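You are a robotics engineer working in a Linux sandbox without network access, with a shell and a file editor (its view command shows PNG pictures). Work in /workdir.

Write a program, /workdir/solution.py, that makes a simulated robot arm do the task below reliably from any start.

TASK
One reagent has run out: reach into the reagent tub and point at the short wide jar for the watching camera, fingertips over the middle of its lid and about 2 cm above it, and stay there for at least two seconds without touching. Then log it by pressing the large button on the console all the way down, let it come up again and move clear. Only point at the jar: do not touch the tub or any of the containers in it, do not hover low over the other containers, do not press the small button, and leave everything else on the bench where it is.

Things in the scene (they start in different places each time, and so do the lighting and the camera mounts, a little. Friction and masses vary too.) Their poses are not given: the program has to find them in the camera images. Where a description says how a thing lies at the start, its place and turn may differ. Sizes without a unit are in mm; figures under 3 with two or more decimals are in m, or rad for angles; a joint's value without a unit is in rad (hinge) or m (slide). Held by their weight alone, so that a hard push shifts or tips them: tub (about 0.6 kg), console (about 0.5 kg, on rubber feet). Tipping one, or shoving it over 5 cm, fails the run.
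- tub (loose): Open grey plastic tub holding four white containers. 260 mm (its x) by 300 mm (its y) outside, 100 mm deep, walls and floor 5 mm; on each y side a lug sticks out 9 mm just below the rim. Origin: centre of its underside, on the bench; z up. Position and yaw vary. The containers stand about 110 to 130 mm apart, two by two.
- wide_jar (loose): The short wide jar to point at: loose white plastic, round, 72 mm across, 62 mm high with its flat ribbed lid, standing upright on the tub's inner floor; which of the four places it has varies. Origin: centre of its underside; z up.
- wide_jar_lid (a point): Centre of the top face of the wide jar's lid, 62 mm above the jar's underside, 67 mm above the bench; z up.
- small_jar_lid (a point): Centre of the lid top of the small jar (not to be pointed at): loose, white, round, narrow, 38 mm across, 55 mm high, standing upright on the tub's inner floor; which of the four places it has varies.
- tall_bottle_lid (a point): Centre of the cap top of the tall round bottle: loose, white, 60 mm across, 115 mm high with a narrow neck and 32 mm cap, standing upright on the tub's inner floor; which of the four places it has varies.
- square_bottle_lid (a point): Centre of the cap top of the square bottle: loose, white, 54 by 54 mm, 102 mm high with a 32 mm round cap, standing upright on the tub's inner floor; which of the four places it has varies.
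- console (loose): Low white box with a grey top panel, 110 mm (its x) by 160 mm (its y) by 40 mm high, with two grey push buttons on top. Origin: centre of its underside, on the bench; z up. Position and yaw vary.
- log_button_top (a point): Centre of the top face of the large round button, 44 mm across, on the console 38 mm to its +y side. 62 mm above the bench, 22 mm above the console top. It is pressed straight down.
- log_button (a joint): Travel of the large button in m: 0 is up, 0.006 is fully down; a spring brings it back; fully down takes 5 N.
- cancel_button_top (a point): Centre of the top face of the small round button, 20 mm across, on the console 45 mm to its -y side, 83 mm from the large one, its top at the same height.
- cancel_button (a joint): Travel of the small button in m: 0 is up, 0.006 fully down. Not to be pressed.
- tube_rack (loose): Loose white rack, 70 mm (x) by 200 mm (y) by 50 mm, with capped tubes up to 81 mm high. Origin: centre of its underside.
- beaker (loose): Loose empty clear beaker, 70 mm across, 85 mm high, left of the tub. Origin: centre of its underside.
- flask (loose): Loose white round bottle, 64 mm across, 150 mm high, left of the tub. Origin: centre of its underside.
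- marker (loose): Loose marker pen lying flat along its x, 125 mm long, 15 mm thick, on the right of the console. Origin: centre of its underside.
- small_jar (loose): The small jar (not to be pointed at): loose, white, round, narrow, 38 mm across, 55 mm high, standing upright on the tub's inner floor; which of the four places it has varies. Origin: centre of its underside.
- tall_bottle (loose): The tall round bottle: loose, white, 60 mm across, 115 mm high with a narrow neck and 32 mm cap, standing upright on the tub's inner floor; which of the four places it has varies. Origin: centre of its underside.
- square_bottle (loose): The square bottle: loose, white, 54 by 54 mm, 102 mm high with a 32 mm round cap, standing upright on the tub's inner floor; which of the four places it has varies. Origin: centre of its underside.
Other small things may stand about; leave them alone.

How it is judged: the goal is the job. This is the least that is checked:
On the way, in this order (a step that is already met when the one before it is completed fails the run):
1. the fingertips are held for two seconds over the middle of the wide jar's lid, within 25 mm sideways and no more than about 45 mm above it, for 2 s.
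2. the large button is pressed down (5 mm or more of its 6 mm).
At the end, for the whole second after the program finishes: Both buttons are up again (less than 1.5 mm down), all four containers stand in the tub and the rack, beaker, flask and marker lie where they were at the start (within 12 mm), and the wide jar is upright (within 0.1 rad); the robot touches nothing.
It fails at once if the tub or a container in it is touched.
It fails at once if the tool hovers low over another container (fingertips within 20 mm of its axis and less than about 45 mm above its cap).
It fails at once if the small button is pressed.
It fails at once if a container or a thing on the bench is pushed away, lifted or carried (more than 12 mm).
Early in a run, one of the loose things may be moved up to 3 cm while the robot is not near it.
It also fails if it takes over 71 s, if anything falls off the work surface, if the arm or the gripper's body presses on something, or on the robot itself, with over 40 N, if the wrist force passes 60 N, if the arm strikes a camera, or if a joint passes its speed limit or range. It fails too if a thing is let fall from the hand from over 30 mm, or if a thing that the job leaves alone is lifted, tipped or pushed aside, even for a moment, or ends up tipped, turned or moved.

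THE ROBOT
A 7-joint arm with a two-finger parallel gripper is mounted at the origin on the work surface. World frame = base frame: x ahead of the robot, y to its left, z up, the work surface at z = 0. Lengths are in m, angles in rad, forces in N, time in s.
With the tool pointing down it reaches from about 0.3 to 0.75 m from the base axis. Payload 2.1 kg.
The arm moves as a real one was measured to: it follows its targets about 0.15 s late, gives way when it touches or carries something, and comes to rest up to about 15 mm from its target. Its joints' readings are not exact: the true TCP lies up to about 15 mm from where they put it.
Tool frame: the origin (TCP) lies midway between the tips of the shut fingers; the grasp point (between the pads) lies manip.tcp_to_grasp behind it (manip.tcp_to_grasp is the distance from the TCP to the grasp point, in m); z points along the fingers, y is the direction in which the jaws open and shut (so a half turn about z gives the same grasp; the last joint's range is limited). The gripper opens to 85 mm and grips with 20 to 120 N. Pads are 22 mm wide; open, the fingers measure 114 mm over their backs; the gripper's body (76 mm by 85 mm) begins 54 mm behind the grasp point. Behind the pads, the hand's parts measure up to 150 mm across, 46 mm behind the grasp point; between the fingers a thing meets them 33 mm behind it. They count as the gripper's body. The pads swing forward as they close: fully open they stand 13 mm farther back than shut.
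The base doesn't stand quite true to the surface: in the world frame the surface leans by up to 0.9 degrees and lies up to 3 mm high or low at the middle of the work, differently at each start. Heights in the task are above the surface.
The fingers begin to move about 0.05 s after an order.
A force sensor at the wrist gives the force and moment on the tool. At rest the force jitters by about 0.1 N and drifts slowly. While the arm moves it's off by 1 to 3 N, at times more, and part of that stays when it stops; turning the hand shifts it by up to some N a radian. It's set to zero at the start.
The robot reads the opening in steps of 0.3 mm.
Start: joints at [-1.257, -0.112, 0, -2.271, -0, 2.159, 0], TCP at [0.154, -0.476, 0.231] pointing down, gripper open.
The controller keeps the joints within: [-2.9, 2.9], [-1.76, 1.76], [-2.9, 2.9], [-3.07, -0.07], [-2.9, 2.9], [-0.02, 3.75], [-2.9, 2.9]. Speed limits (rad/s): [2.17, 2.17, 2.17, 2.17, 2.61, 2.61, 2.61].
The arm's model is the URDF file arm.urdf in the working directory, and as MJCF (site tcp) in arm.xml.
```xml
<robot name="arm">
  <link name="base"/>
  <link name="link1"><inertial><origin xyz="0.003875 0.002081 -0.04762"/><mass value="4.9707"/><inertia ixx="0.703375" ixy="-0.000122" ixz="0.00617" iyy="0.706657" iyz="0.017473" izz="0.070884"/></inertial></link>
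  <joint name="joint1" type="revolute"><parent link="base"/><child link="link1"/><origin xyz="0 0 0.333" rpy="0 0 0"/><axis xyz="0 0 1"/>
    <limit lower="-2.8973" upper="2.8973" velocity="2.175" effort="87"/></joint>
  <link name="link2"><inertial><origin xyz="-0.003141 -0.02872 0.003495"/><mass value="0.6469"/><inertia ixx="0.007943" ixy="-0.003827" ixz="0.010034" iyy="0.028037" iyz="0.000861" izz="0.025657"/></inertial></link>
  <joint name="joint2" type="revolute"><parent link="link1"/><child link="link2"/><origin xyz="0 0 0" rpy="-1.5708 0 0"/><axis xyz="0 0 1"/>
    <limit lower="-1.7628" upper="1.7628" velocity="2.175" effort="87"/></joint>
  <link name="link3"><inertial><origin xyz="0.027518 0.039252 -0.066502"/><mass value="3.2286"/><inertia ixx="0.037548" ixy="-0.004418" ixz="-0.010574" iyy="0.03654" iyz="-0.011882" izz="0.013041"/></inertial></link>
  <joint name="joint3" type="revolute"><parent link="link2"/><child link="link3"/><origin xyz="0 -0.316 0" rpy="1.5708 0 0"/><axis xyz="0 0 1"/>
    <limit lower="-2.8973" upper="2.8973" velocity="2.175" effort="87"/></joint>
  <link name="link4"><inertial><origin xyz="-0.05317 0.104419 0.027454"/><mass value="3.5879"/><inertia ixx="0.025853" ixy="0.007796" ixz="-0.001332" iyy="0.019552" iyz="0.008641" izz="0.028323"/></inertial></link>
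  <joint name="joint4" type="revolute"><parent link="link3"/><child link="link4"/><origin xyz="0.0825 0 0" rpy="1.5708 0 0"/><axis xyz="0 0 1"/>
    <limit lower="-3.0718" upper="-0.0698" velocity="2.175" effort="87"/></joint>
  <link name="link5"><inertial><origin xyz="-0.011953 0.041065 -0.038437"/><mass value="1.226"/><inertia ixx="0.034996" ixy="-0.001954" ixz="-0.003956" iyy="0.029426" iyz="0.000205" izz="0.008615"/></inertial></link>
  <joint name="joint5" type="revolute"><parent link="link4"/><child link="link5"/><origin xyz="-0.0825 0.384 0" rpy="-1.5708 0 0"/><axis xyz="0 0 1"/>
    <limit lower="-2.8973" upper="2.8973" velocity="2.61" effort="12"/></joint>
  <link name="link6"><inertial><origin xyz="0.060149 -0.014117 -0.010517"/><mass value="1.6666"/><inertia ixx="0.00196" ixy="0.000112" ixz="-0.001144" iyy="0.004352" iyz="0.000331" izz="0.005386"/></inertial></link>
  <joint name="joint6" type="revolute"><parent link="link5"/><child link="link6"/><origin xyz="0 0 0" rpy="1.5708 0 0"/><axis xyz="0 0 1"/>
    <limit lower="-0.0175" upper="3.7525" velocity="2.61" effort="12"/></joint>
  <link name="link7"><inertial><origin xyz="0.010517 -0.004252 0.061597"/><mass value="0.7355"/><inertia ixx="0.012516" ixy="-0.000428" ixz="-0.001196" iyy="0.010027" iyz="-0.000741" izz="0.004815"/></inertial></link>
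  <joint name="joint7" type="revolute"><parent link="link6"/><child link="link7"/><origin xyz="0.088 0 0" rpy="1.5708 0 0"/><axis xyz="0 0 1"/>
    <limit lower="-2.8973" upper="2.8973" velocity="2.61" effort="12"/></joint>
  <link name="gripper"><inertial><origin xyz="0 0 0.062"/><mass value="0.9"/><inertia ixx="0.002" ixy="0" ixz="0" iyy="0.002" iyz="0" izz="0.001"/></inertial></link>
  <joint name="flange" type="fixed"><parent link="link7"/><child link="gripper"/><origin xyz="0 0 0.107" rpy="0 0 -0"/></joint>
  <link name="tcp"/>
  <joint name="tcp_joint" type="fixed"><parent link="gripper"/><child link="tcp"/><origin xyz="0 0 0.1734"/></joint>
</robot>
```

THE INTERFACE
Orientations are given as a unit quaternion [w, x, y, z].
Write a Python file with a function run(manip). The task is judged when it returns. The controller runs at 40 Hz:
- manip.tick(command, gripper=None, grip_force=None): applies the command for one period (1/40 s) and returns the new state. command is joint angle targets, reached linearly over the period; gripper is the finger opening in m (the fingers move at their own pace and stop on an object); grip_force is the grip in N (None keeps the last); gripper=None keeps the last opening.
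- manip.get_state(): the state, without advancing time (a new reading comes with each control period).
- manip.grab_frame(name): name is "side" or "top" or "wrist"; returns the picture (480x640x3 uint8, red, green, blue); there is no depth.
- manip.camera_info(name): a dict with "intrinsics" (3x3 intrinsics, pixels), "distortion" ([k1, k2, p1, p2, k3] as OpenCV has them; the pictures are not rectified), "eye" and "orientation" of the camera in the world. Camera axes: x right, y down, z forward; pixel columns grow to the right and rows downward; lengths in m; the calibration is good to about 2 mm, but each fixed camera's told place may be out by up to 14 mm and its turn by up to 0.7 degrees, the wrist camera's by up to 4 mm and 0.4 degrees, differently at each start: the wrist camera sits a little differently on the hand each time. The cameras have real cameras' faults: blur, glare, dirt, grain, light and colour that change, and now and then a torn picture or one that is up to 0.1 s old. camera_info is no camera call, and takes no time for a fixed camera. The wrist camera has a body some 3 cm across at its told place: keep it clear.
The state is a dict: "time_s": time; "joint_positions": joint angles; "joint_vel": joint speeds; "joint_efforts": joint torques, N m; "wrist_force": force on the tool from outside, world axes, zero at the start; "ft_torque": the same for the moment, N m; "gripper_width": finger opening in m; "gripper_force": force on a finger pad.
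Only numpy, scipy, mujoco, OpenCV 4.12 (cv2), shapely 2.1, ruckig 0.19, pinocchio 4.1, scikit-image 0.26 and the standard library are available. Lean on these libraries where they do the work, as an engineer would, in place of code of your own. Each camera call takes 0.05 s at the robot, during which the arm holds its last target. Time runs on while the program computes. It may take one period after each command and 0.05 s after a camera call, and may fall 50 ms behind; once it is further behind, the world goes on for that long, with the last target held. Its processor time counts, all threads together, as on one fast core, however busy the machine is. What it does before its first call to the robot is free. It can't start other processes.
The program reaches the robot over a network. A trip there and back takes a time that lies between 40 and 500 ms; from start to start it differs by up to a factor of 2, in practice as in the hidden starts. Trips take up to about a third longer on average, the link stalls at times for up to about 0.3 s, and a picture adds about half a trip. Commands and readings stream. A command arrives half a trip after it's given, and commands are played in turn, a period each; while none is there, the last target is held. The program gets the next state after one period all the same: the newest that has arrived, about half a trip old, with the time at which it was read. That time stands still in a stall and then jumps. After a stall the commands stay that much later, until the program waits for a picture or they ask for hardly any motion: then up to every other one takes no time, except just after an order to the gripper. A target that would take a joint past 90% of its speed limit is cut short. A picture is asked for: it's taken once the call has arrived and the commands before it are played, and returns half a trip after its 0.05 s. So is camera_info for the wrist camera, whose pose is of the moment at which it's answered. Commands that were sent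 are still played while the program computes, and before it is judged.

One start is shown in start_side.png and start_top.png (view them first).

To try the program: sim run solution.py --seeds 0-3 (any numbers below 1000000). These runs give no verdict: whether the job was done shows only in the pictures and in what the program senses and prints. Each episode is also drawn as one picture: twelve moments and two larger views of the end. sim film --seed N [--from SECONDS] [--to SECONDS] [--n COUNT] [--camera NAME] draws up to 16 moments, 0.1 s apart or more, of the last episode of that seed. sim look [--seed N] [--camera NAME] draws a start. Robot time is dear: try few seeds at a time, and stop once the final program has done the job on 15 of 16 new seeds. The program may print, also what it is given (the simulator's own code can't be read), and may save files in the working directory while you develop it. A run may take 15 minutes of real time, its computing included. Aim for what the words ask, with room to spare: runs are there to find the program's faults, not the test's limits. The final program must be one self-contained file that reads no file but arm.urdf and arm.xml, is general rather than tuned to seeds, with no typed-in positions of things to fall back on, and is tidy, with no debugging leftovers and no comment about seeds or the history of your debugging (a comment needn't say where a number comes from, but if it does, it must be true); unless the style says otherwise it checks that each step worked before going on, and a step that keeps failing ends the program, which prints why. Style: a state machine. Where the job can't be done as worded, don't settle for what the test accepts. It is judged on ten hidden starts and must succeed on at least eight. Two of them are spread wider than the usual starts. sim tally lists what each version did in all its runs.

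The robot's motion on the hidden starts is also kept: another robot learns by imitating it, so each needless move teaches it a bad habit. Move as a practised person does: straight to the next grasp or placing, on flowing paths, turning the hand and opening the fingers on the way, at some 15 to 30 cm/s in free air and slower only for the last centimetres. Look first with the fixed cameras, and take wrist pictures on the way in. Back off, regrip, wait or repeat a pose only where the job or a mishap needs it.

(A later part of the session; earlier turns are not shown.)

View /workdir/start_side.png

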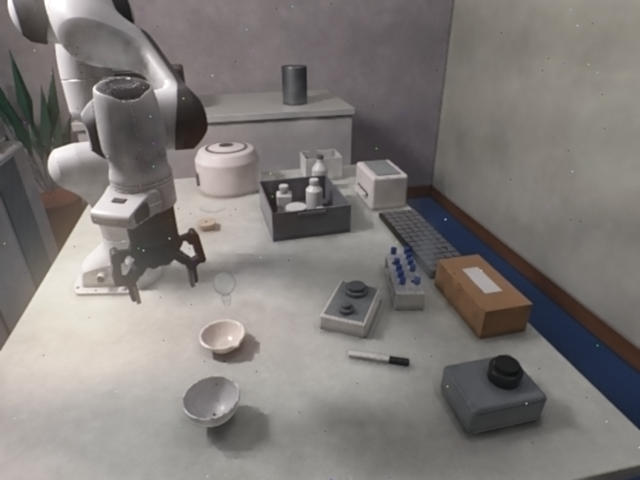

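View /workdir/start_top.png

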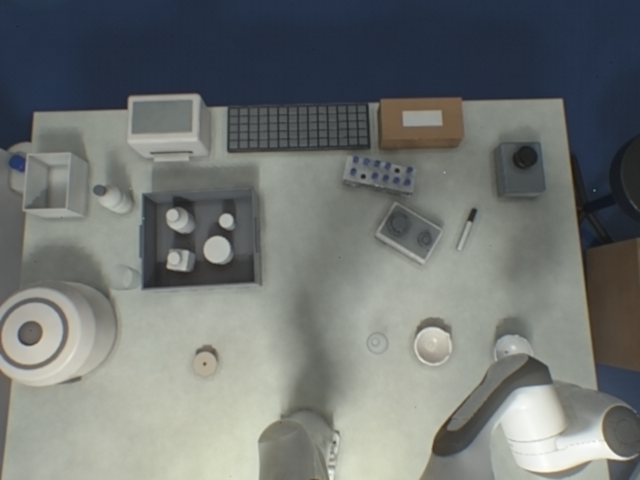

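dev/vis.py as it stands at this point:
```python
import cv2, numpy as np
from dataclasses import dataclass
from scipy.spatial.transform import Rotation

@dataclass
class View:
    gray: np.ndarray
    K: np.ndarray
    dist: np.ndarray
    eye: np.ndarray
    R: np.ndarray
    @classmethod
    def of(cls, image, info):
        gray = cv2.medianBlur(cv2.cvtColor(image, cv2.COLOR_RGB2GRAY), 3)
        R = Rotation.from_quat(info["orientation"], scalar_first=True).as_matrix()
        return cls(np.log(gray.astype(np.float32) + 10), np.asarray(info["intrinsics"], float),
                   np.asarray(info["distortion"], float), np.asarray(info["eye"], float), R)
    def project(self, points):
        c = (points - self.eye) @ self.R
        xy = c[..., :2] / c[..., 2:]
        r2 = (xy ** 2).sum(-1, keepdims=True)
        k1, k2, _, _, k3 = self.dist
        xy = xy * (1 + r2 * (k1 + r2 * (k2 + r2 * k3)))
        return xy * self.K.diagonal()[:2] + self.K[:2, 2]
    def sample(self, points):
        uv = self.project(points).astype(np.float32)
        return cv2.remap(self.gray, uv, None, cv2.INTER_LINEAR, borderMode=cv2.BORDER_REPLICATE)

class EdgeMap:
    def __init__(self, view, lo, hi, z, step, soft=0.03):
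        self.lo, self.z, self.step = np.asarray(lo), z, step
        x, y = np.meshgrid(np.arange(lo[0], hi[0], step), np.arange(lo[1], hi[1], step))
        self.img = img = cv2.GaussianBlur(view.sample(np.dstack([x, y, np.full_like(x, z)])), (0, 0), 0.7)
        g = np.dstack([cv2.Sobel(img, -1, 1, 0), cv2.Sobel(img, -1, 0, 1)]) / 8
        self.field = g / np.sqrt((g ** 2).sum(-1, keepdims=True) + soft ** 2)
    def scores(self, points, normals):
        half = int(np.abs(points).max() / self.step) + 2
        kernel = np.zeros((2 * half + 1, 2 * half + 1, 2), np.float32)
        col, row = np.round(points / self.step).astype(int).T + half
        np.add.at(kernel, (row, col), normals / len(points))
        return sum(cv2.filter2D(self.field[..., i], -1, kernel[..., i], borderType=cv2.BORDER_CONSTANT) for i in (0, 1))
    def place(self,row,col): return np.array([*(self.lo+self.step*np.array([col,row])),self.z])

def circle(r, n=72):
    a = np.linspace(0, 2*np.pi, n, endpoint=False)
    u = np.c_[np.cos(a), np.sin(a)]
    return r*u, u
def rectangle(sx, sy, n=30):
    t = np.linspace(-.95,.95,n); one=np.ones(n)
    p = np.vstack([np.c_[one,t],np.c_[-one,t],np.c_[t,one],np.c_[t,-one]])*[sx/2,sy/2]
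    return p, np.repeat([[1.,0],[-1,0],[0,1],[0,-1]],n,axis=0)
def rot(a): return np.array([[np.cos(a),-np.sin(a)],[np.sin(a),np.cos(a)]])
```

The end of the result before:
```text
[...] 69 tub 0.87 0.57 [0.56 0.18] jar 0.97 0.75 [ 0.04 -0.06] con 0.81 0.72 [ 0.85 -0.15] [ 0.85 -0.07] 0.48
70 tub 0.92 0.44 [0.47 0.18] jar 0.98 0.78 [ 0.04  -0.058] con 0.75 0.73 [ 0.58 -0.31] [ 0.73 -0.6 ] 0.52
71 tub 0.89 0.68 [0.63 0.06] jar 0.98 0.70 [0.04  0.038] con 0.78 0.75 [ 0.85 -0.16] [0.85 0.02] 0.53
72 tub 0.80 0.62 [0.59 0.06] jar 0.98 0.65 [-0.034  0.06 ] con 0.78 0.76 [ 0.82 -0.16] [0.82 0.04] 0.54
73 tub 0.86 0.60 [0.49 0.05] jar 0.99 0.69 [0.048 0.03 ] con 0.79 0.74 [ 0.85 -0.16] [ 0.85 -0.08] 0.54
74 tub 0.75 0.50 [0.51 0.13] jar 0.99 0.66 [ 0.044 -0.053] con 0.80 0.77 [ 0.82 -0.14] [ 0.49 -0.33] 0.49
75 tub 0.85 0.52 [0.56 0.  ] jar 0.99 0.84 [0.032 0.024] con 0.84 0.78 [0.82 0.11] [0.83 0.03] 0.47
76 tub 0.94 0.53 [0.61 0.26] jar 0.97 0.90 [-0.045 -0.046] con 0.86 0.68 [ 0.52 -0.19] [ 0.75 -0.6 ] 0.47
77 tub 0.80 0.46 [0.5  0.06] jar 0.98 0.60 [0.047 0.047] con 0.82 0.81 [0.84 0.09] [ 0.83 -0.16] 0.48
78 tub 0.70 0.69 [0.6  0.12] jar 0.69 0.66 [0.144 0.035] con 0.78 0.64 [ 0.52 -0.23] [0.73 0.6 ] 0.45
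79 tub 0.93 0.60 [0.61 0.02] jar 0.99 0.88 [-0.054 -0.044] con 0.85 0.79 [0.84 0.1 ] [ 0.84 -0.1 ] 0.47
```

```bash
cd /workdir; python -c "
import cv2,numpy as np
im=[cv2.resize(cv2.imread(f'data/top/{i}.png')[110:350,90:530],None,fx=1.5,fy=1.5) for i in (78,47,60,38,54,63,65,43,68)]
cv2.imwrite('m.png',np.vstack([np.hstack(im[i:i+3]) for i in range(0,9,3)]))"
```

View /workdir/m.png

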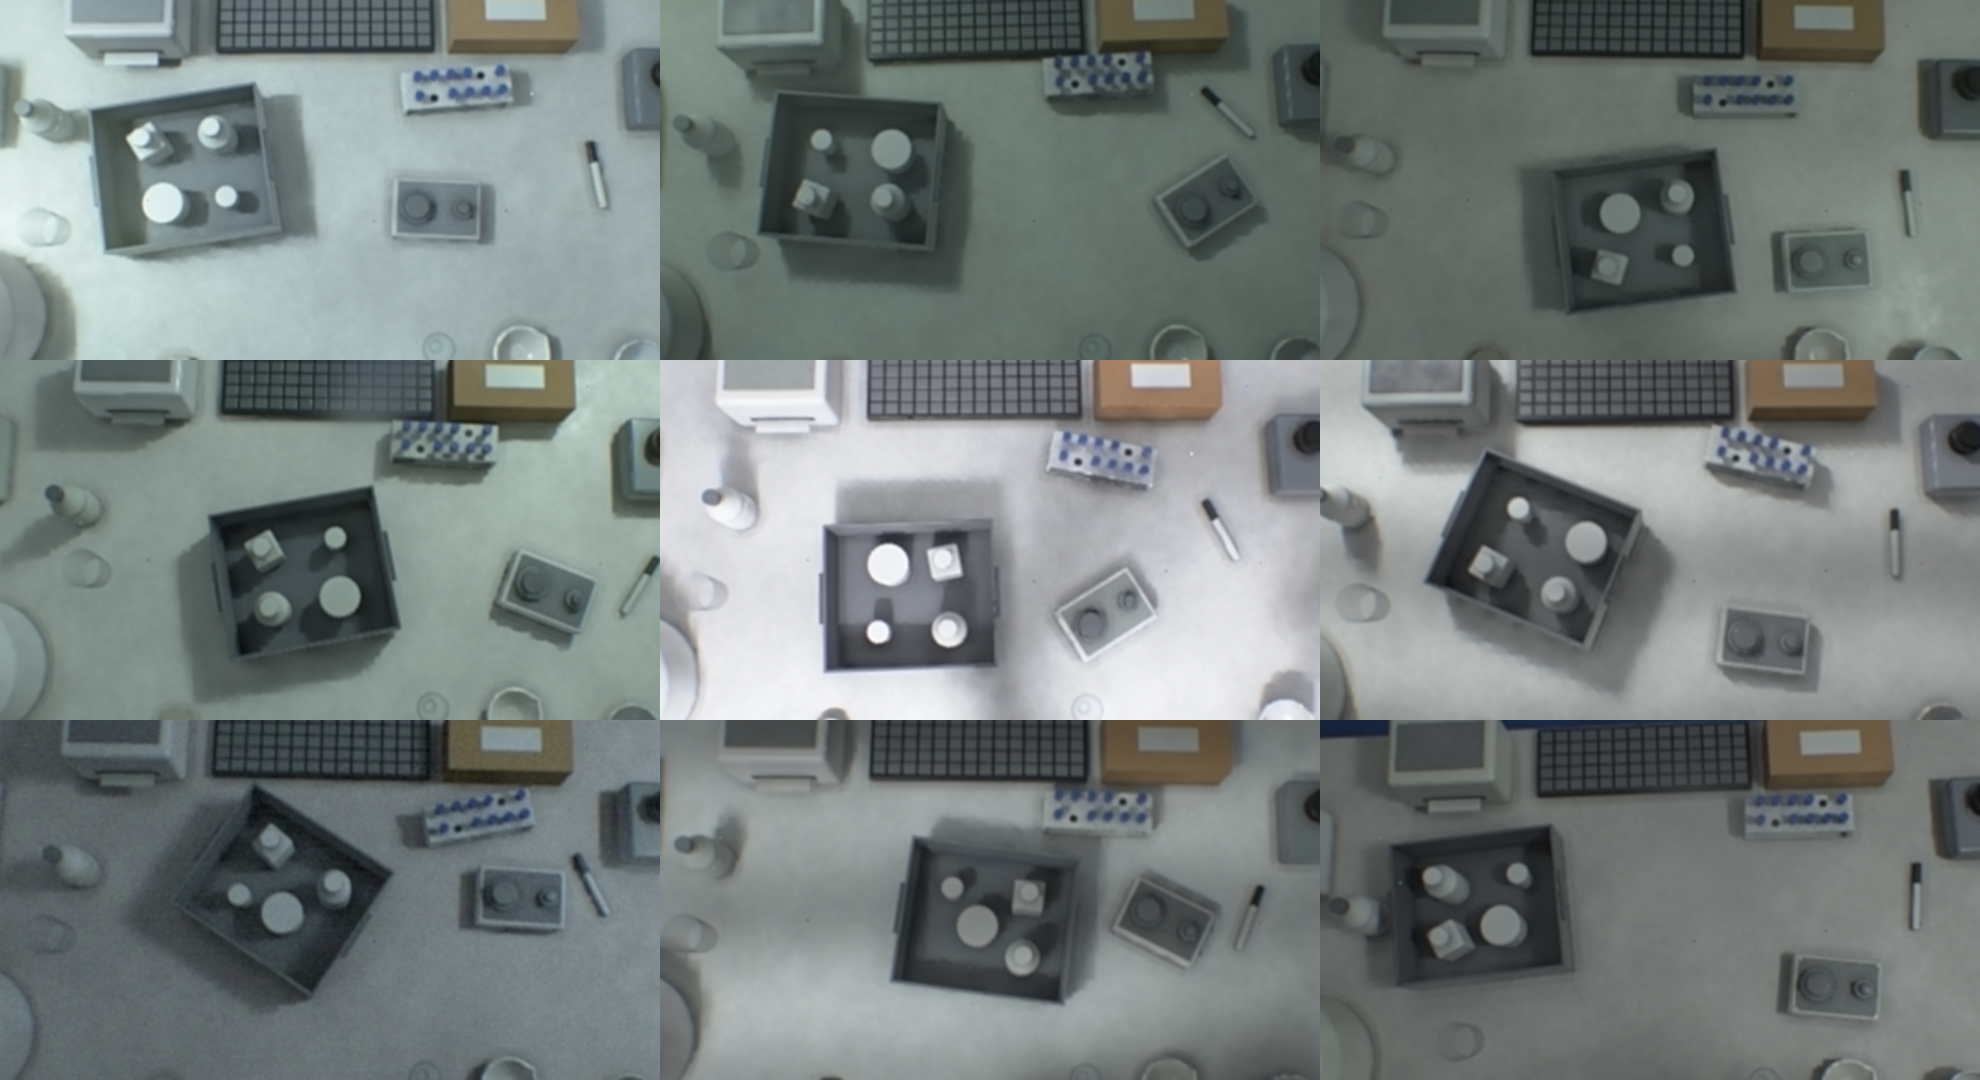

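```bash
cd /workdir; cat > dev/t2.py <<'E'
import sys,pickle,time; sys.path.insert(0,'dev')
from vis import *
info=pickle.load(open('data/probe.pkl','rb'))['top'][0]
def peaks(S,r,n=2):
    S=S.copy();o=[]
    for _ in range(n):
        i,j=np.unravel_index(S.argmax(),S.shape);o.append((S[i,j],i,j));cv2.circle(S,(int(j),int(i)),r,-9,-1)
    return o
def disc(r,step):
    h=int(r/step)+1;y,x=np.mgrid[-h:h+1,-h:h+1];k=(np.hypot(x,y)*step<=r).astype(np.float32);return k/k.sum()
acc=[]
for s in range(80):
    v=View.of(cv2.imread(f'data/top/{s}.png')[...,::-1].copy(),info);t=time.time()
    lo,hi=(.2,-.65),(.85,.65)
    E=EdgeMap(v,lo,hi,.067,.0025,.05);p,n=circle(.036);S=E.scores(p,-n)
    busy=cv2.filter2D(np.linalg.norm(E.field,axis=2),-1,disc(.026,.0025))
    J=peaks(S-busy,20);jar=E.place(*J[0][1:])
    E=EdgeMap(v,lo,hi,.04,.003);p,n=rectangle(.098,.148)
    Y=np.radians(np.arange(0,180,5));A=np.array([E.scores(p@rot(a).T,n@rot(a).T) for a in Y]);S=A.max(0)
    r,c=np.indices(S.shape);S[np.hypot(lo[0]+c*.003,lo[1]+r*.003)>.76]=0
    C=peaks(S,25);con=E.place(*C[0][1:]);a=Y[A[:,C[0][1],C[0][2]].argmax()]
    if a>np.pi/2:a-=np.pi
    print(s,'jar %.2f %.2f'%(J[0][0],J[1][0]),jar[:2].round(2),'con %.2f %.2f'%(C[0][0],C[1][0]),con[:2].round(2),E.place(*C[1][1:])[:2].round(2),round(np.degrees(a)),round(time.time()-t,2))
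    g=np.dstack(np.meshgrid(np.arange(-.08,.08,.001),np.arange(-.1,.1,.001)))@rot(a).T+con[:2]
    im=v.sample(np.dstack([g,np.full(g.shape[:2],.04)]));acc.append((im-im.mean())/im.std())
m=np.mean(acc,0)
print(m[95:105].mean(0).round(1)[20:45],m[95:105].mean(0).round(1)[115:140]);print(m[:,45:55].mean(1).round(1)[15:40],m[:,45:55].mean(1).round(1)[160:185])
acc[-1]=m
cv2.imwrite('m.png',np.vstack([np.hstack(acc[i:i+16]) for i in range(0,80,16)])*50+128)
E
python dev/t2.py
```

View /workdir/m.png

```text
0 jar 0.86 0.39 [0.5  0.29] con 0.71 0.65 [ 0.45 -0.2 ] [0.42 0.11] 10 0.41
1 jar 0.93 0.31 [0.57 0.17] con 0.68 0.66 [ 0.58 -0.34] [0.53 0.34] 20 0.39
2 jar 0.91 0.34 [0.6  0.14] con 0.66 0.63 [0.6 0.3] [0.62 0.12] 5 0.49
3 jar 0.93 0.44 [0.59 0.1 ] con 0.61 0.60 [ 0.71 -0.06] [ 0.4  -0.31] 85 0.48
4 jar 0.91 0.37 [0.56 0.08] con 0.67 0.63 [0.46 0.1 ] [0.52 0.28] 70 0.5
5 jar 0.94 0.35 [0.55 0.34] con 0.72 0.61 [ 0.55 -0.22] [0.58 0.35] 25 0.49
6 jar 0.86 0.29 [ 0.54 -0.02] con 0.86 0.66 [ 0.54 -0.3 ] [ 0.44 -0.04] -20 0.5
7 jar 0.94 0.32 [0.48 0.14] con 0.83 0.67 [ 0.54 -0.35] [0.66 0.23] 15 0.49
8 jar 0.90 0.31 [0.52 0.24] con 0.71 0.60 [ 0.5  -0.36] [0.5 0.3] -25 0.49
9 jar 0.92 0.41 [0.55 0.19] con 0.68 0.65 [ 0.6  -0.32] [0.58 0.27] 0 0.48
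10 jar 0.94 0.24 [0.5  0.22] con 0.74 0.59 [ 0.51 -0.23] [0.64 0.26] -25 0.47
11 jar 0.86 0.35 [0.51 0.21] con 0.70 0.59 [ 0.41 -0.39] [0.55 0.28] 15 0.48
12 jar 0.93 0.39 [0.5  0.17] con 0.65 0.65 [0.52 0.07] [ 0.48 -0.22] -5 0.47
13 jar 0.89 0.38 [0.62 0.04] con 0.61 0.60 [ 0.57 -0.21] [0.66 0.22] 5 0.48
14 jar 0.80 0.34 [0.48 0.24] con 0.80 0.64 [ 0.61 -0.36] [ 0.7  -0.12] -30 0.47
15 jar 0.93 0.30 [0.45 0.19] con 0.67 0.65 [ 0.5  -0.14] [ 0.72 -0.23] 35 0.47
16 jar 0.89 0.26 [0.56 0.11] con 0.62 0.62 [ 0.48 -0.03] [ 0.41 -0.38] 90 0.52
17 jar 0.91 0.35 [0.52 0.12] con 0.75 0.65 [ 0.59 -0.32] [0.66 0.18] 30 0.37
18 jar 0.93 0.39 [0.5  0.14] con 0.68 0.62 [ 0.46 -0.46] [ 0.71 -0.24] -50 0.34
19 jar 0.92 0.37 [0.41 0.22] con 0.69 0.61 [ 0.45 -0.36] [0.41 0.15] 0 0.34
20 jar 0.89 0.33 [0.51 0.2 ] con 0.70 0.69 [ 0.5  -0.43] [0.51 0.29] -20 0.34
21 jar 0.92 0.35 [0.57 0.17] con 0.73 0.67 [ 0.44 -0.23] [0.53 0.2 ] 10 0.35
22 jar 0.91 0.33 [0.55 0.06] con 0.93 0.59 [ 0.47 -0.38] [0.59 0.29] 0 0.37
23 jar 0.93 0.35 [0.56 0.32] con 0.67 0.61 [ 0.43 -0.27] [0.63 0.16] -40 0.39
24 jar 0.93 0.29 [ 0.53 -0.03] con 0.63 0.62 [ 0.38 -0.05] [ 0.43 -0.28] -20 0.34
25 jar 0.92 0.33 [0.46 0.04] con 0.63 0.58 [ 0.46 -0.25] [0.56 0.13] -15 0.35
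26 jar 0.91 0.30 [0.53 0.22] con 0.80 0.64 [ 0.55 -0.25] [0.51 0.03] 5 0.37
27 jar 0.94 0.30 [0.54 0.09] con 0.65 0.64 [ 0.36 -0.26] [0.64 0.03] -70 0.34
28 jar 0.93 0.36 [0.57 0.05] con 0.65 0.65 [0.66 0.12] [ 0.47 -0.27] -35 0.35
29 jar 0.92 0.34 [0.46 0.05] con 0.80 0.65 [ 0.43 -0.38] [0.63 0.19] -30 0.34
30 jar 0.91 0.39 [0.54 0.2 ] con 0.84 0.61 [ 0.57 -0.29] [0.5  0.32] -15 0.34
31 jar 0.86 0.35 [0.55 0.04] con 0.74 0.62 [ 0.46 -0.29] [0.67 0.05] 0 0.35
32 jar 0.88 0.32 [0.53 0.06] con 0.68 0.53 [ 0.48 -0.2 ] [0.65 0.21] 20 0.34
33 jar 0.93 0.29 [0.45 0.11] con 0.86 0.66 [ 0.51 -0.35] [0.43 0.29] -25 0.34
34 jar 0.93 0.29 [0.53 0.17] con 0.68 0.67 [0.64 0.2 ] [ 0.52 -0.16] 90 0.35
35 jar 0.84 0.33 [0.58 0.09] con 0.88 0.58 [ 0.43 -0.31] [ 0.7  -0.23] -30 0.35
36 jar 0.93 0.34 [0.64 0.04] con 0.70 0.57 [ 0.47 -0.27] [0.54 0.48] 5 0.35
37 jar 0.93 0.30 [0.6  0.28] con 0.78 0.58 [ 0.4  -0.34] [0.56 0.02] -50 0.34
38 jar 0.92 0.34 [ 0.47 -0.05] con 0.71 0.67 [ 0.48 -0.44] [0.57 0.12] -20 0.34
39 jar 0.93 0.29 [0.48 0.17] con 0.60 0.60 [0.52 0.38] [0.36 0.31] -70 0.34
40 jar 0.93 0.35 [ 0.57 -0.01] con 0.66 0.65 [ 0.46 -0.43] [0.67 0.05] -20 0.34
41 jar 0.92 0.36 [0.6  0.24] con 0.71 0.65 [ 0.52 -0.35] [ 0.74 -0.17] 5 0.33
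42 jar 0.94 0.34 [0.47 0.11] con 0.68 0.60 [ 0.59 -0.18] [0.6  0.14] 0 0.36
43 jar 0.88 0.27 [ 0.53 -0.01] con 0.85 0.61 [ 0.54 -0.36] [ 0.56 -0.18] -30 0.37
44 jar 0.93 0.31 [0.48 0.07] con 0.67 0.52 [ 0.53 -0.36] [0.47 0.1 ] 0 0.37
45 jar 0.92 0.42 [0.49 0.27] con 0.83 0.63 [ 0.55 -0.34] [0.46 0.29] -10 0.36
46 jar 0.89 0.38 [ 0.66 -0.05] con 0.70 0.58 [ 0.44 -0.43] [0.71 0.1 ] -10 0.46
47 jar 0.91 0.42 [0.63 0.14] con 0.86 0.58 [ 0.54 -0.44] [0.53 0.31] 30 0.42
48 jar 0.92 0.33 [0.44 0.14] con 0.84 0.61 [ 0.57 -0.39] [ 0.41 -0.01] -5 0.45
49 jar 0.94 0.30 [0.47 0.26] con 0.89 0.60 [ 0.5  -0.36] [0.35 0.05] 0 0.4
50 jar 0.89 0.43 [0.56 0.17] con 0.89 0.69 [ 0.52 -0.26] [ 0.72 -0.25] -10 0.34
51 jar 0.92 0.33 [0.52 0.03] con 0.68 0.59 [0.48 0.2 ] [ 0.43 -0.43] -30 0.34
52 jar 0.92 0.31 [0.56 0.17] con 0.69 0.62 [ 0.51 -0.31] [ 0.7  -0.22] -30 0.4
53 jar 0.93 0.31 [0.65 0.13] con 0.74 0.61 [ 0.56 -0.23] [0.58 0.05] 25 0.42
54 jar 0.93 0.33 [0.53 0.15] con 0.61 0.60 [ 0.47 -0.24] [0.43 0.  ] 30 0.38
55 jar 0.92 0.25 [0.54 0.1 ] con 0.71 0.69 [ 0.43 -0.41] [0.45 0.19] 0 0.44
56 jar 0.95 0.40 [0.58 0.03] con 0.71 0.65 [ 0.63 -0.36] [0.55 0.13] 0 0.36
57 jar 0.92 0.26 [0.49 0.1 ] con 0.61 0.60 [ 0.48 -0.11] [ 0.54 -0.28] -55 0.34
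58 jar 0.92 0.30 [0.53 0.26] con 0.78 0.62 [ 0.49 -0.44] [0.57 0.1 ] -15 0.33
59 jar 0.93 0.35 [0.54 0.17] con 0.81 0.57 [ 0.5  -0.24] [0.57 0.22] -20 0.33
60 jar 0.93 0.31 [0.52 0.02] con 0.68 0.63 [ 0.43 -0.33] [ 0.58 -0.09] 0 0.33
61 jar 0.91 0.37 [0.57 0.04] con 0.74 0.60 [ 0.5  -0.28] [0.75 0.01] 25 0.33
62 jar 0.92 0.38 [0.64 0.19] con 0.66 0.63 [ 0.5  -0.31] [0.54 0.23] -20 0.33
63 jar 0.86 0.39 [0.57 0.08] con 0.77 0.71 [ 0.4  -0.24] [0.48 0.26] -10 0.33
64 jar 0.90 0.35 [0.68 0.17] con 0.87 0.58 [ 0.53 -0.4 ] [0.55 0.27] -35 0.34
65 jar 0.87 0.34 [0.55 0.05] con 0.83 0.63 [ 0.58 -0.39] [0.71 0.1 ] -5 0.35
66 jar 0.93 0.32 [0.48 0.22] con 0.93 0.64 [ 0.45 -0.43] [0.47 0.12] -15 0.38
67 jar 0.93 0.29 [0.53 0.06] con 0.66 0.57 [ 0.38 -0.36] [ 0.51 -0.16] -30 0.33
68 jar 0.91 0.35 [0.53 0.23] con 0.77 0.58 [ 0.42 -0.37] [0.54 0.16] -5 0.33
69 jar 0.87 0.31 [0.61 0.24] con 0.66 0.63 [ 0.57 -0.23] [0.63 0.3 ] 5 0.33
70 jar 0.86 0.32 [0.52 0.13] con 0.75 0.67 [ 0.58 -0.31] [ 0.71 -0.17] 25 0.33
71 jar 0.89 0.30 [0.67 0.1 ] con 0.69 0.58 [ 0.45 -0.24] [0.71 0.18] 5 0.33
72 jar 0.91 0.26 [0.55 0.12] con 0.60 0.59 [ 0.41 -0.23] [ 0.69 -0.  ] 15 0.34
73 jar 0.93 0.30 [0.54 0.07] con 0.66 0.65 [ 0.51 -0.42] [ 0.57 -0.03] 20 0.37
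74 jar 0.92 0.26 [0.57 0.1 ] con 0.77 0.60 [ 0.49 -0.33] [0.5  0.27] -5 0.39
75 jar 0.93 0.41 [ 0.52 -0.01] con 0.71 0.59 [ 0.52 -0.34] [0.57 0.12] 0 0.39
76 jar 0.83 0.41 [0.58 0.2 ] con 0.86 0.64 [ 0.52 -0.19] [0.73 0.2 ] 10 0.39
77 jar 0.89 0.33 [0.55 0.11] con 0.59 0.59 [0.42 0.15] [ 0.43 -0.07] 0 0.39
78 jar 0.92 0.40 [0.54 0.26] con 0.78 0.61 [ 0.52 -0.23] [0.69 0.15] -5 0.33
79 jar 0.93 0.32 [ 0.56 -0.03] con 0.74 0.63 [ 0.52 -0.26] [ 0.76 -0.07] -20 0.36
[ 0.2  0.2  0.3  0.4  0.4  0.5  0.6  0.6  0.6  0.6  0.5  0.4  0.3  0.1
 -0.1 -0.2 -0.4 -0.4 -0.5 -0.5 -0.5 -0.5 -0.5 -0.5 -0.5] [-0.4 -0.4 -0.4 -0.4 -0.4 -0.4 -0.4 -0.4 -0.3 -0.2 -0.1  0.   0.2  0.3
  0.4  0.5  0.5  0.5  0.5  0.4  0.4  0.3  0.3  0.3  0.3]
[ 0.3  0.3  0.3  0.3  0.3  0.4  0.4  0.4  0.4  0.4  0.3  0.3  0.2  0.
 -0.1 -0.2 -0.3 -0.4 -0.5 -0.5 -0.5 -0.5 -0.5 -0.5 -0.6] [-1.  -1.  -0.9 -0.9 -0.9 -0.8 -0.8 -0.7 -0.7 -0.5 -0.4 -0.2 -0.1  0.1
  0.3  0.4  0.5  0.6  0.6  0.6  0.6  0.5  0.5  0.5  0.4]
[ WARN:0@32.115] global loadsave.cpp:1063 imwrite_ Unsupported depth image for selected encoder is fallbacked to CV_8U.
```

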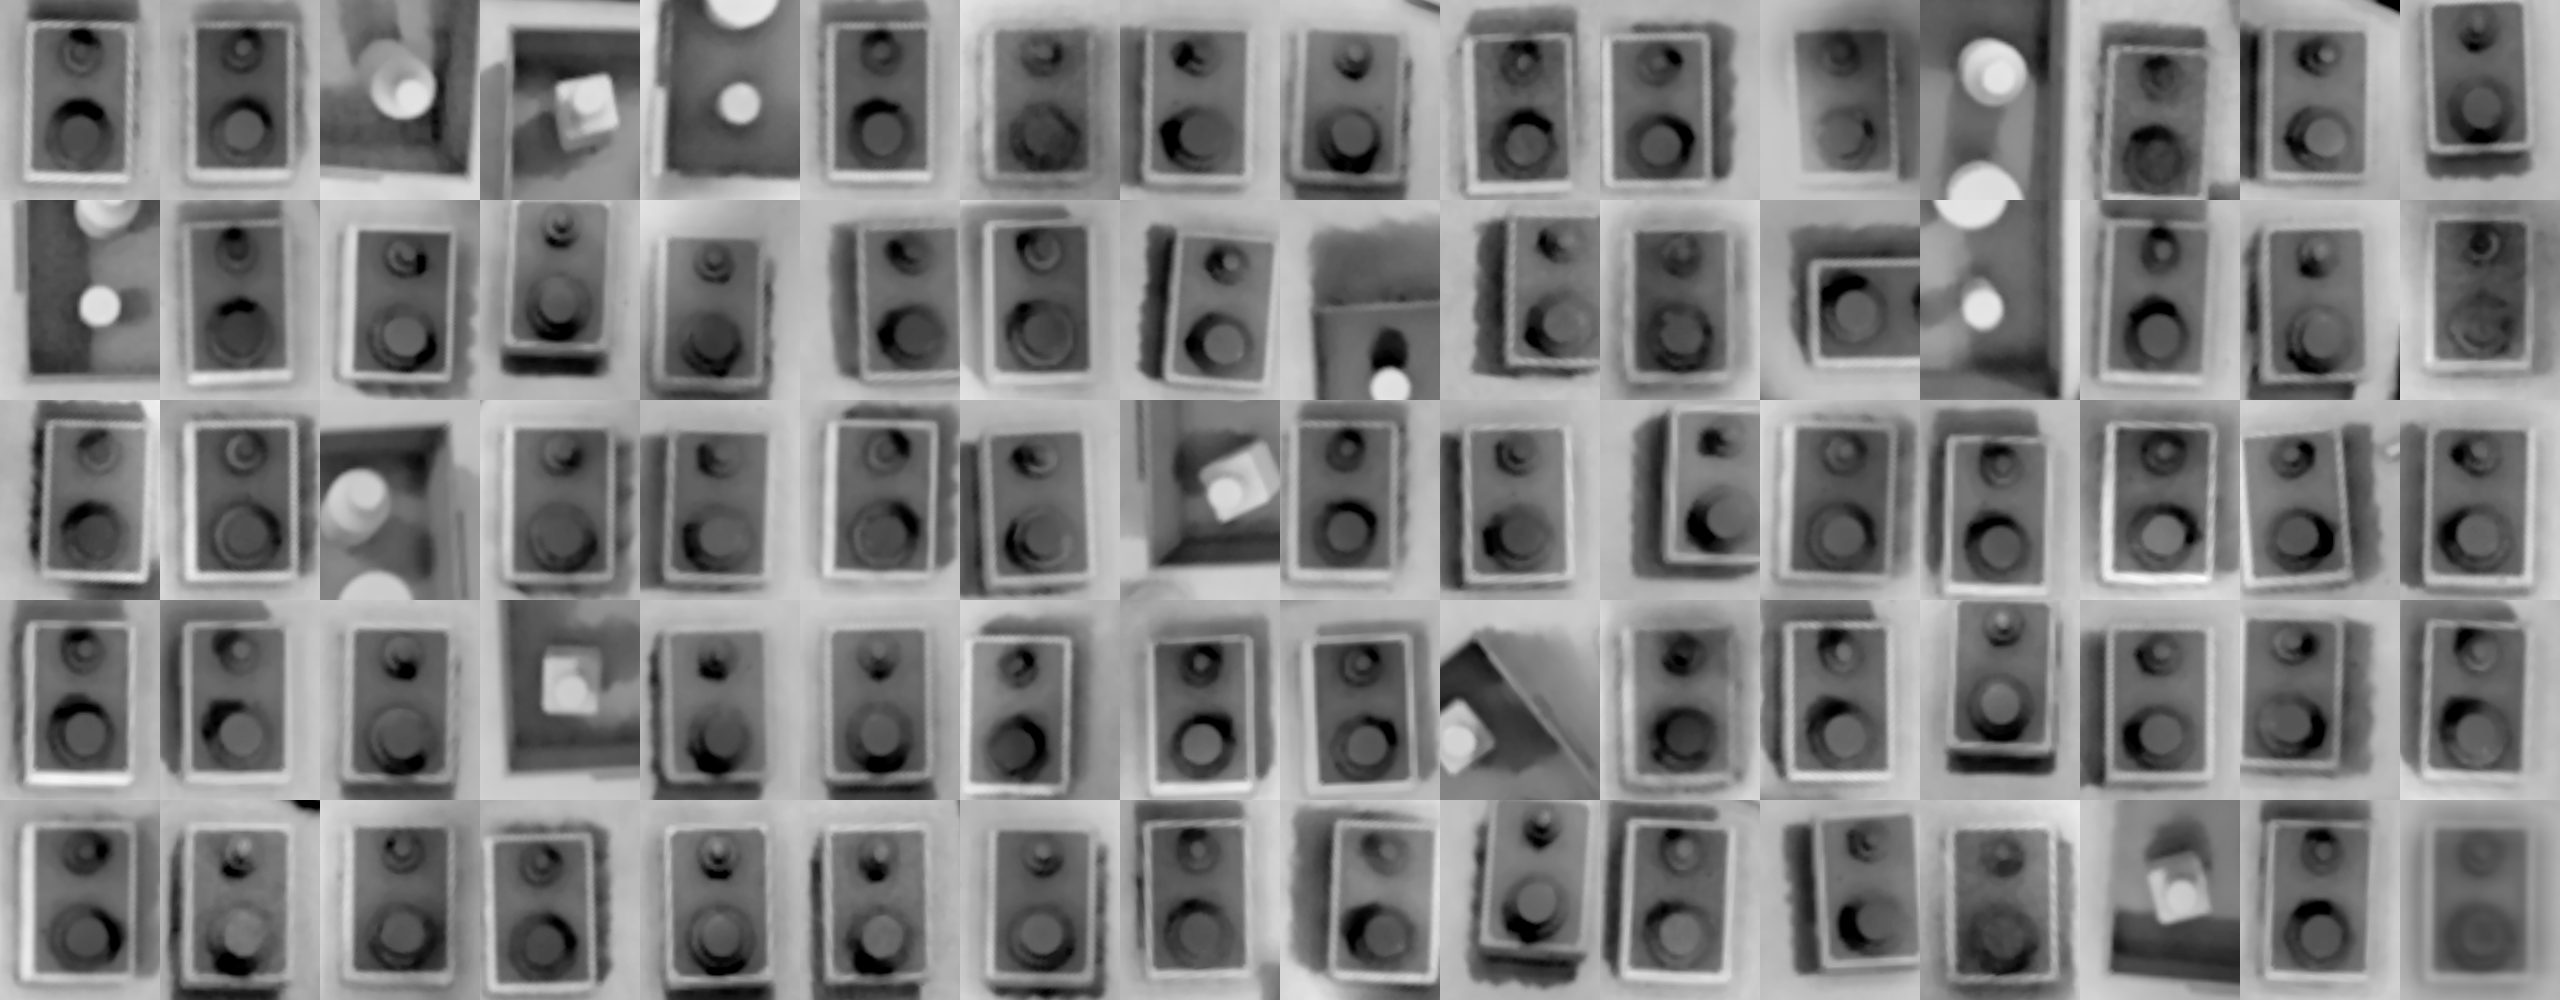

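```bash
cd /workdir; sed -i 's/gray = cv2.medianBlur(cv2.cvtColor(image, cv2.COLOR_RGB2GRAY), 3)/gray = cv2.cvtColor(image, cv2.COLOR_RGB2GRAY)/' dev/vis.py; cat > dev/t3.py <<'E'
import sys,pickle,time; sys.path.insert(0,'dev')
from vis import *
info=pickle.load(open('data/probe.pkl','rb'))['top'][0]
def peaks(S,r,n=2):
    S=S.copy();o=[]
    for _ in range(n):
        i,j=np.unravel_index(S.argmax(),S.shape);o.append((S[i,j],i,j));cv2.circle(S,(int(j),int(i)),r,-9,-1)
    return o
acc=[];R=[]
p1,n1=rectangle(.094,.144,30);p2,n2=rectangle(.114,.164,12);p3,n3=circle(.031,50);p4,n4=circle(.019,30)
p=np.vstack([p1,p2,p3+[0,.038],p4+[0,-.045]]);n=np.vstack([n1,-n2,n3,n4])
for s in range(80):
    v=View.of(cv2.imread(f'data/top/{s}.png')[...,::-1].copy(),info);t=time.time()
    lo,hi=(.2,-.65),(.85,.65)
    E=EdgeMap(v,lo,hi,.042,.003,.015)
    Y=np.radians(np.arange(-180,180,6));A=np.array([E.scores(p@rot(a).T,n@rot(a).T) for a in Y]);S=A.max(0)
    C=peaks(S,25);con=E.place(*C[0][1:]);a=Y[A[:,C[0][1],C[0][2]].argmax()]
    fl=A[np.cos(Y-a)<0][:,C[0][1]-8:C[0][1]+8,C[0][2]-8:C[0][2]+8].max()
    R.append((C[0][0],C[1][0],fl,np.degrees(a),time.time()-t))
    g=np.dstack(np.meshgrid(np.arange(-.08,.08,.001),np.arange(-.1,.1,.001)))@rot(a).T+con[:2]
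    im=v.sample(np.dstack([g,np.full(g.shape[:2],.04)]));acc.append((im-im.mean())/im.std())
R=np.array(R);np.set_printoptions(precision=2,suppress=True);print(R.min(0),R.max(0),np.sort(R[:,0]-R[:,1])[:8],np.sort(R[:,0]-R[:,2])[:8])
m=np.mean(acc,0)
acc[-1]=m
cv2.imwrite('m.png',np.clip(np.vstack([np.hstack(acc[i:i+16]) for i in range(0,80,16)])*50+128,0,255).astype('u1'))
E
python dev/t3.py
```

View /workdir/m.png

```text
[   0.54    0.4     0.48 -180.      0.51] [  0.85   0.54   0.72 174.     0.86] [0.04 0.04 0.07 0.08 0.08 0.09 0.1  0.11] [0.01 0.01 0.01 0.01 0.01 0.01 0.01 0.02]
```

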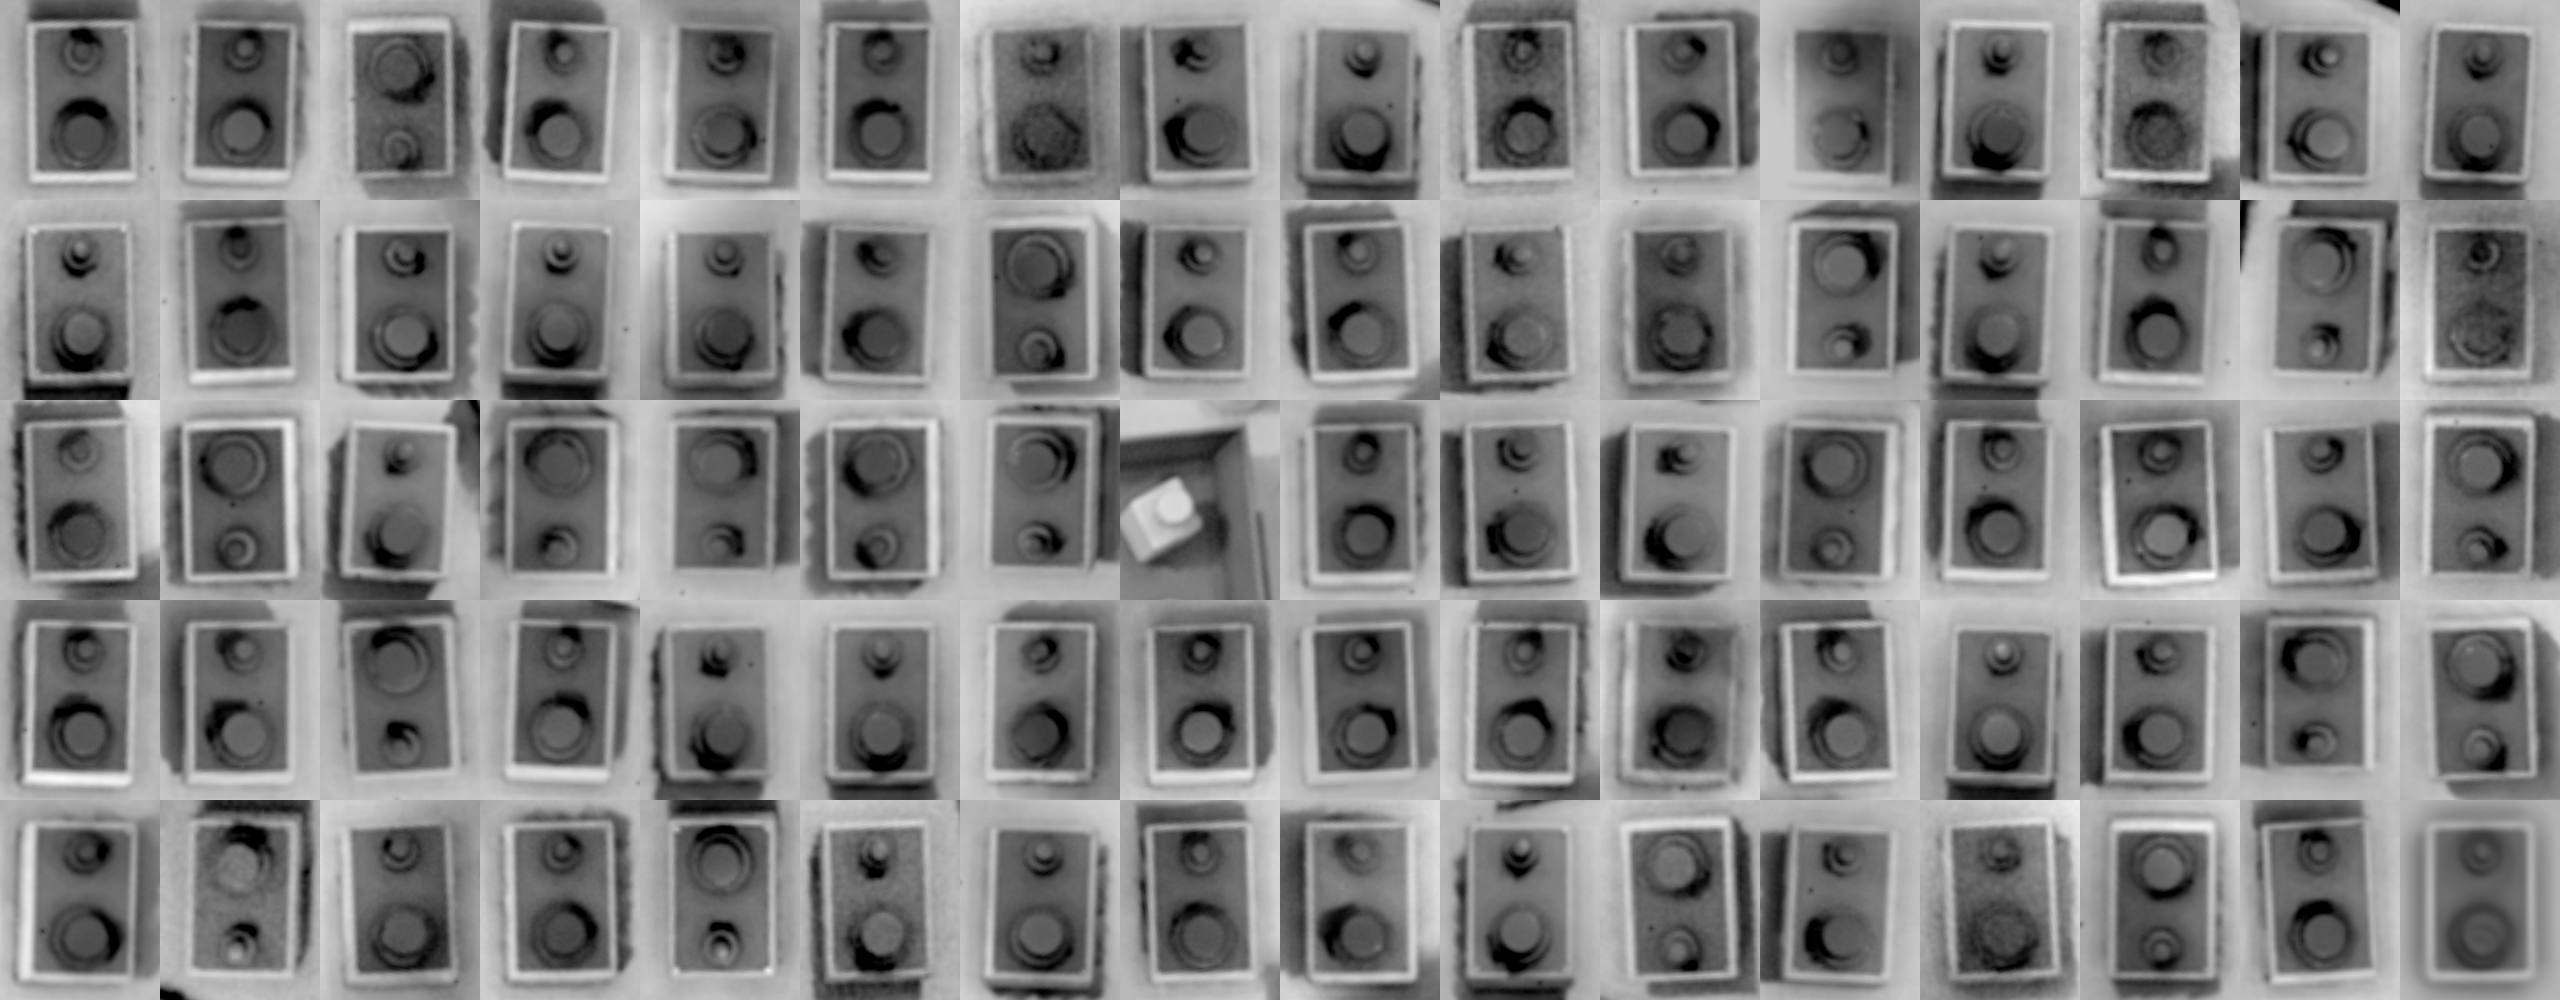

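```bash
cd /workdir; cat > dev/rec.py <<'E'

class _Rec:
    def __init__(s,m): s.m=m; s.ticks=[]; s.frames=[]; s.infos=[]; s.tcp_to_grasp=m.tcp_to_grasp
    def tick(s,c,**k):
        r=s.m.tick(c,**k); s.ticks.append((np.array(c),r)); return r
    def get_state(s): return s.m.get_state()
    def grab_frame(s,n):
        a=s.m.get_state(); f=s.m.grab_frame(n); s.frames.append((n,f,a,s.m.get_state(),len(s.ticks))); return f
    def camera_info(s,n):
        i=s.m.camera_info(n); s.infos.append((n,i,s.m.get_state(),len(s.ticks))); return i
_run=run
def run(manip):
    import pickle,glob
    r=_Rec(manip)
    try: _run(r)
    finally:
        import hashlib
        name='data/run_%s_%s.pkl'%(TAG,hashlib.md5(r.infos[0][1]['eye'].tobytes()).hexdigest()[:5])
        pickle.dump(dict(ticks=r.ticks,frames=r.frames,infos=r.infos),open(name,'wb')); print(name)
E
cat > dev/hover.py <<'E'
import mujoco
TAG='h'
m=mujoco.MjModel.from_xml_path('arm.xml');D=mujoco.MjData(m)
def fk(q):
    D.qpos[:]=q;mujoco.mj_kinematics(m,D);mujoco.mj_comPos(m,D);return D.site_xpos[0].copy(),D.site_xmat[0].reshape(3,3).copy()
def ik(p,q):
    a=np.arctan2(p[1],p[0]);Rg=np.array([[np.cos(a),np.sin(a),0],[np.sin(a),-np.cos(a),0],[0,0,-1]]);q=q.copy()
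    for _ in range(3):
        x,R=fk(q);J=np.zeros((6,7));mujoco.mj_jacSite(m,D,J[:3],J[3:],0)
        k=[0,1,3,4,5,6];q[k]+=np.linalg.solve(J[:,k],np.r_[p-x,Rotation.from_matrix(Rg@R.T).as_rotvec()])
    return q
def run(manip):
    v=View.of(manip.grab_frame('top'),manip.camera_info('top'));manip.camera_info('side');manip.grab_frame('side');manip.camera_info('wrist')
    lo,hi=(.2,-.65),(.85,.65)
    E=EdgeMap(v,lo,hi,.067,.0025,.05);p,n=circle(.036);S=E.scores(p,-n)-cv2.blur(np.linalg.norm(E.field,axis=2),(15,15))
    jar=E.place(*np.unravel_index(S.argmax(),S.shape))
    p1,n1=rectangle(.094,.144,30);p2,n2=rectangle(.114,.164,12);p3,n3=circle(.031,50);p4,n4=circle(.019,30)
    p=np.vstack([p1,p2,p3+[0,.038],p4+[0,-.045]]);n=np.vstack([n1,-n2,n3,n4])
    E=EdgeMap(v,lo,(.7,-.1),.042,.003,.015);Y=np.radians(np.arange(-60,60,6));A=np.array([E.scores(p@rot(a).T,n@rot(a).T) for a in Y])
    k,r,c=np.unravel_index(A.argmax(),A.shape);b=E.place(r,c);b[:2]+=rot(Y[k])@[0,.038];print(jar,b)
    q=np.array([-1.257,-.112,0,-2.271,0,2.159,0]);P=fk(q)[0]
    for g,T in [([*jar[:2],.21],4),([*jar[:2],.15],1),([*jar[:2],.21],1),([*b[:2],.2],2.5),([*b[:2],.15],1),([*b[:2],.10],1)]:
        g=np.array(g)
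        for s in np.linspace(0,1,int(T*40)):
            q=ik(P+(g-P)*s**3*(10-15*s+6*s*s),q);manip.tick(q,gripper=0.)
        P=g;manip.grab_frame('wrist')
        for _ in range(16):manip.tick(q)
        manip.grab_frame('wrist');manip.camera_info('wrist')
E
cat dev/vis.py dev/hover.py dev/rec.py > dev/_h.py; sim run dev/_h.py --seeds 2,6,11 || sim run dev/_h.py --seeds 1-3
```

```text
seed 2: ran (16.85 s, 0.12 s of it while the program computed)
  peaks (forces smoothed over 0.04 s; joint_speed as a share of its limit): {'wrist_N': 1.1, 'joint_speed': 0.41}
  printed:
    [0.6   0.15  0.067] [ 0.47409936 -0.33683039  0.042     ]
    data/run_h_fec44.pkl
seed 6: ran (16.61 s, 0.16 s of it while the program computed)
  peaks (forces smoothed over 0.04 s; joint_speed as a share of its limit): {'wrist_N': 0.82, 'joint_speed': 0.3}
  printed:
    [ 0.54   -0.0175  0.067 ] [ 0.55674265 -0.27485985  0.042     ]
    data/run_h_4b670.pkl
seed 11: ran (17.21 s, 0.16 s of it while the program computed)
  peaks (forces smoothed over 0.04 s; joint_speed as a share of its limit): {'wrist_N': 1.25, 'joint_speed': 0.5}
  printed:
    [0.49  0.245 0.067] [ 0.38709936 -0.33683039  0.042     ]
    data/run_h_7fcb3.pkl
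seed 2 drawn, picture: /workdir/pics/film_4_2.png
seed 6 drawn, picture: /workdir/pics/film_4_6.png
seed 11 drawn, picture: /workdir/pics/film_4_11.png
3 run
```

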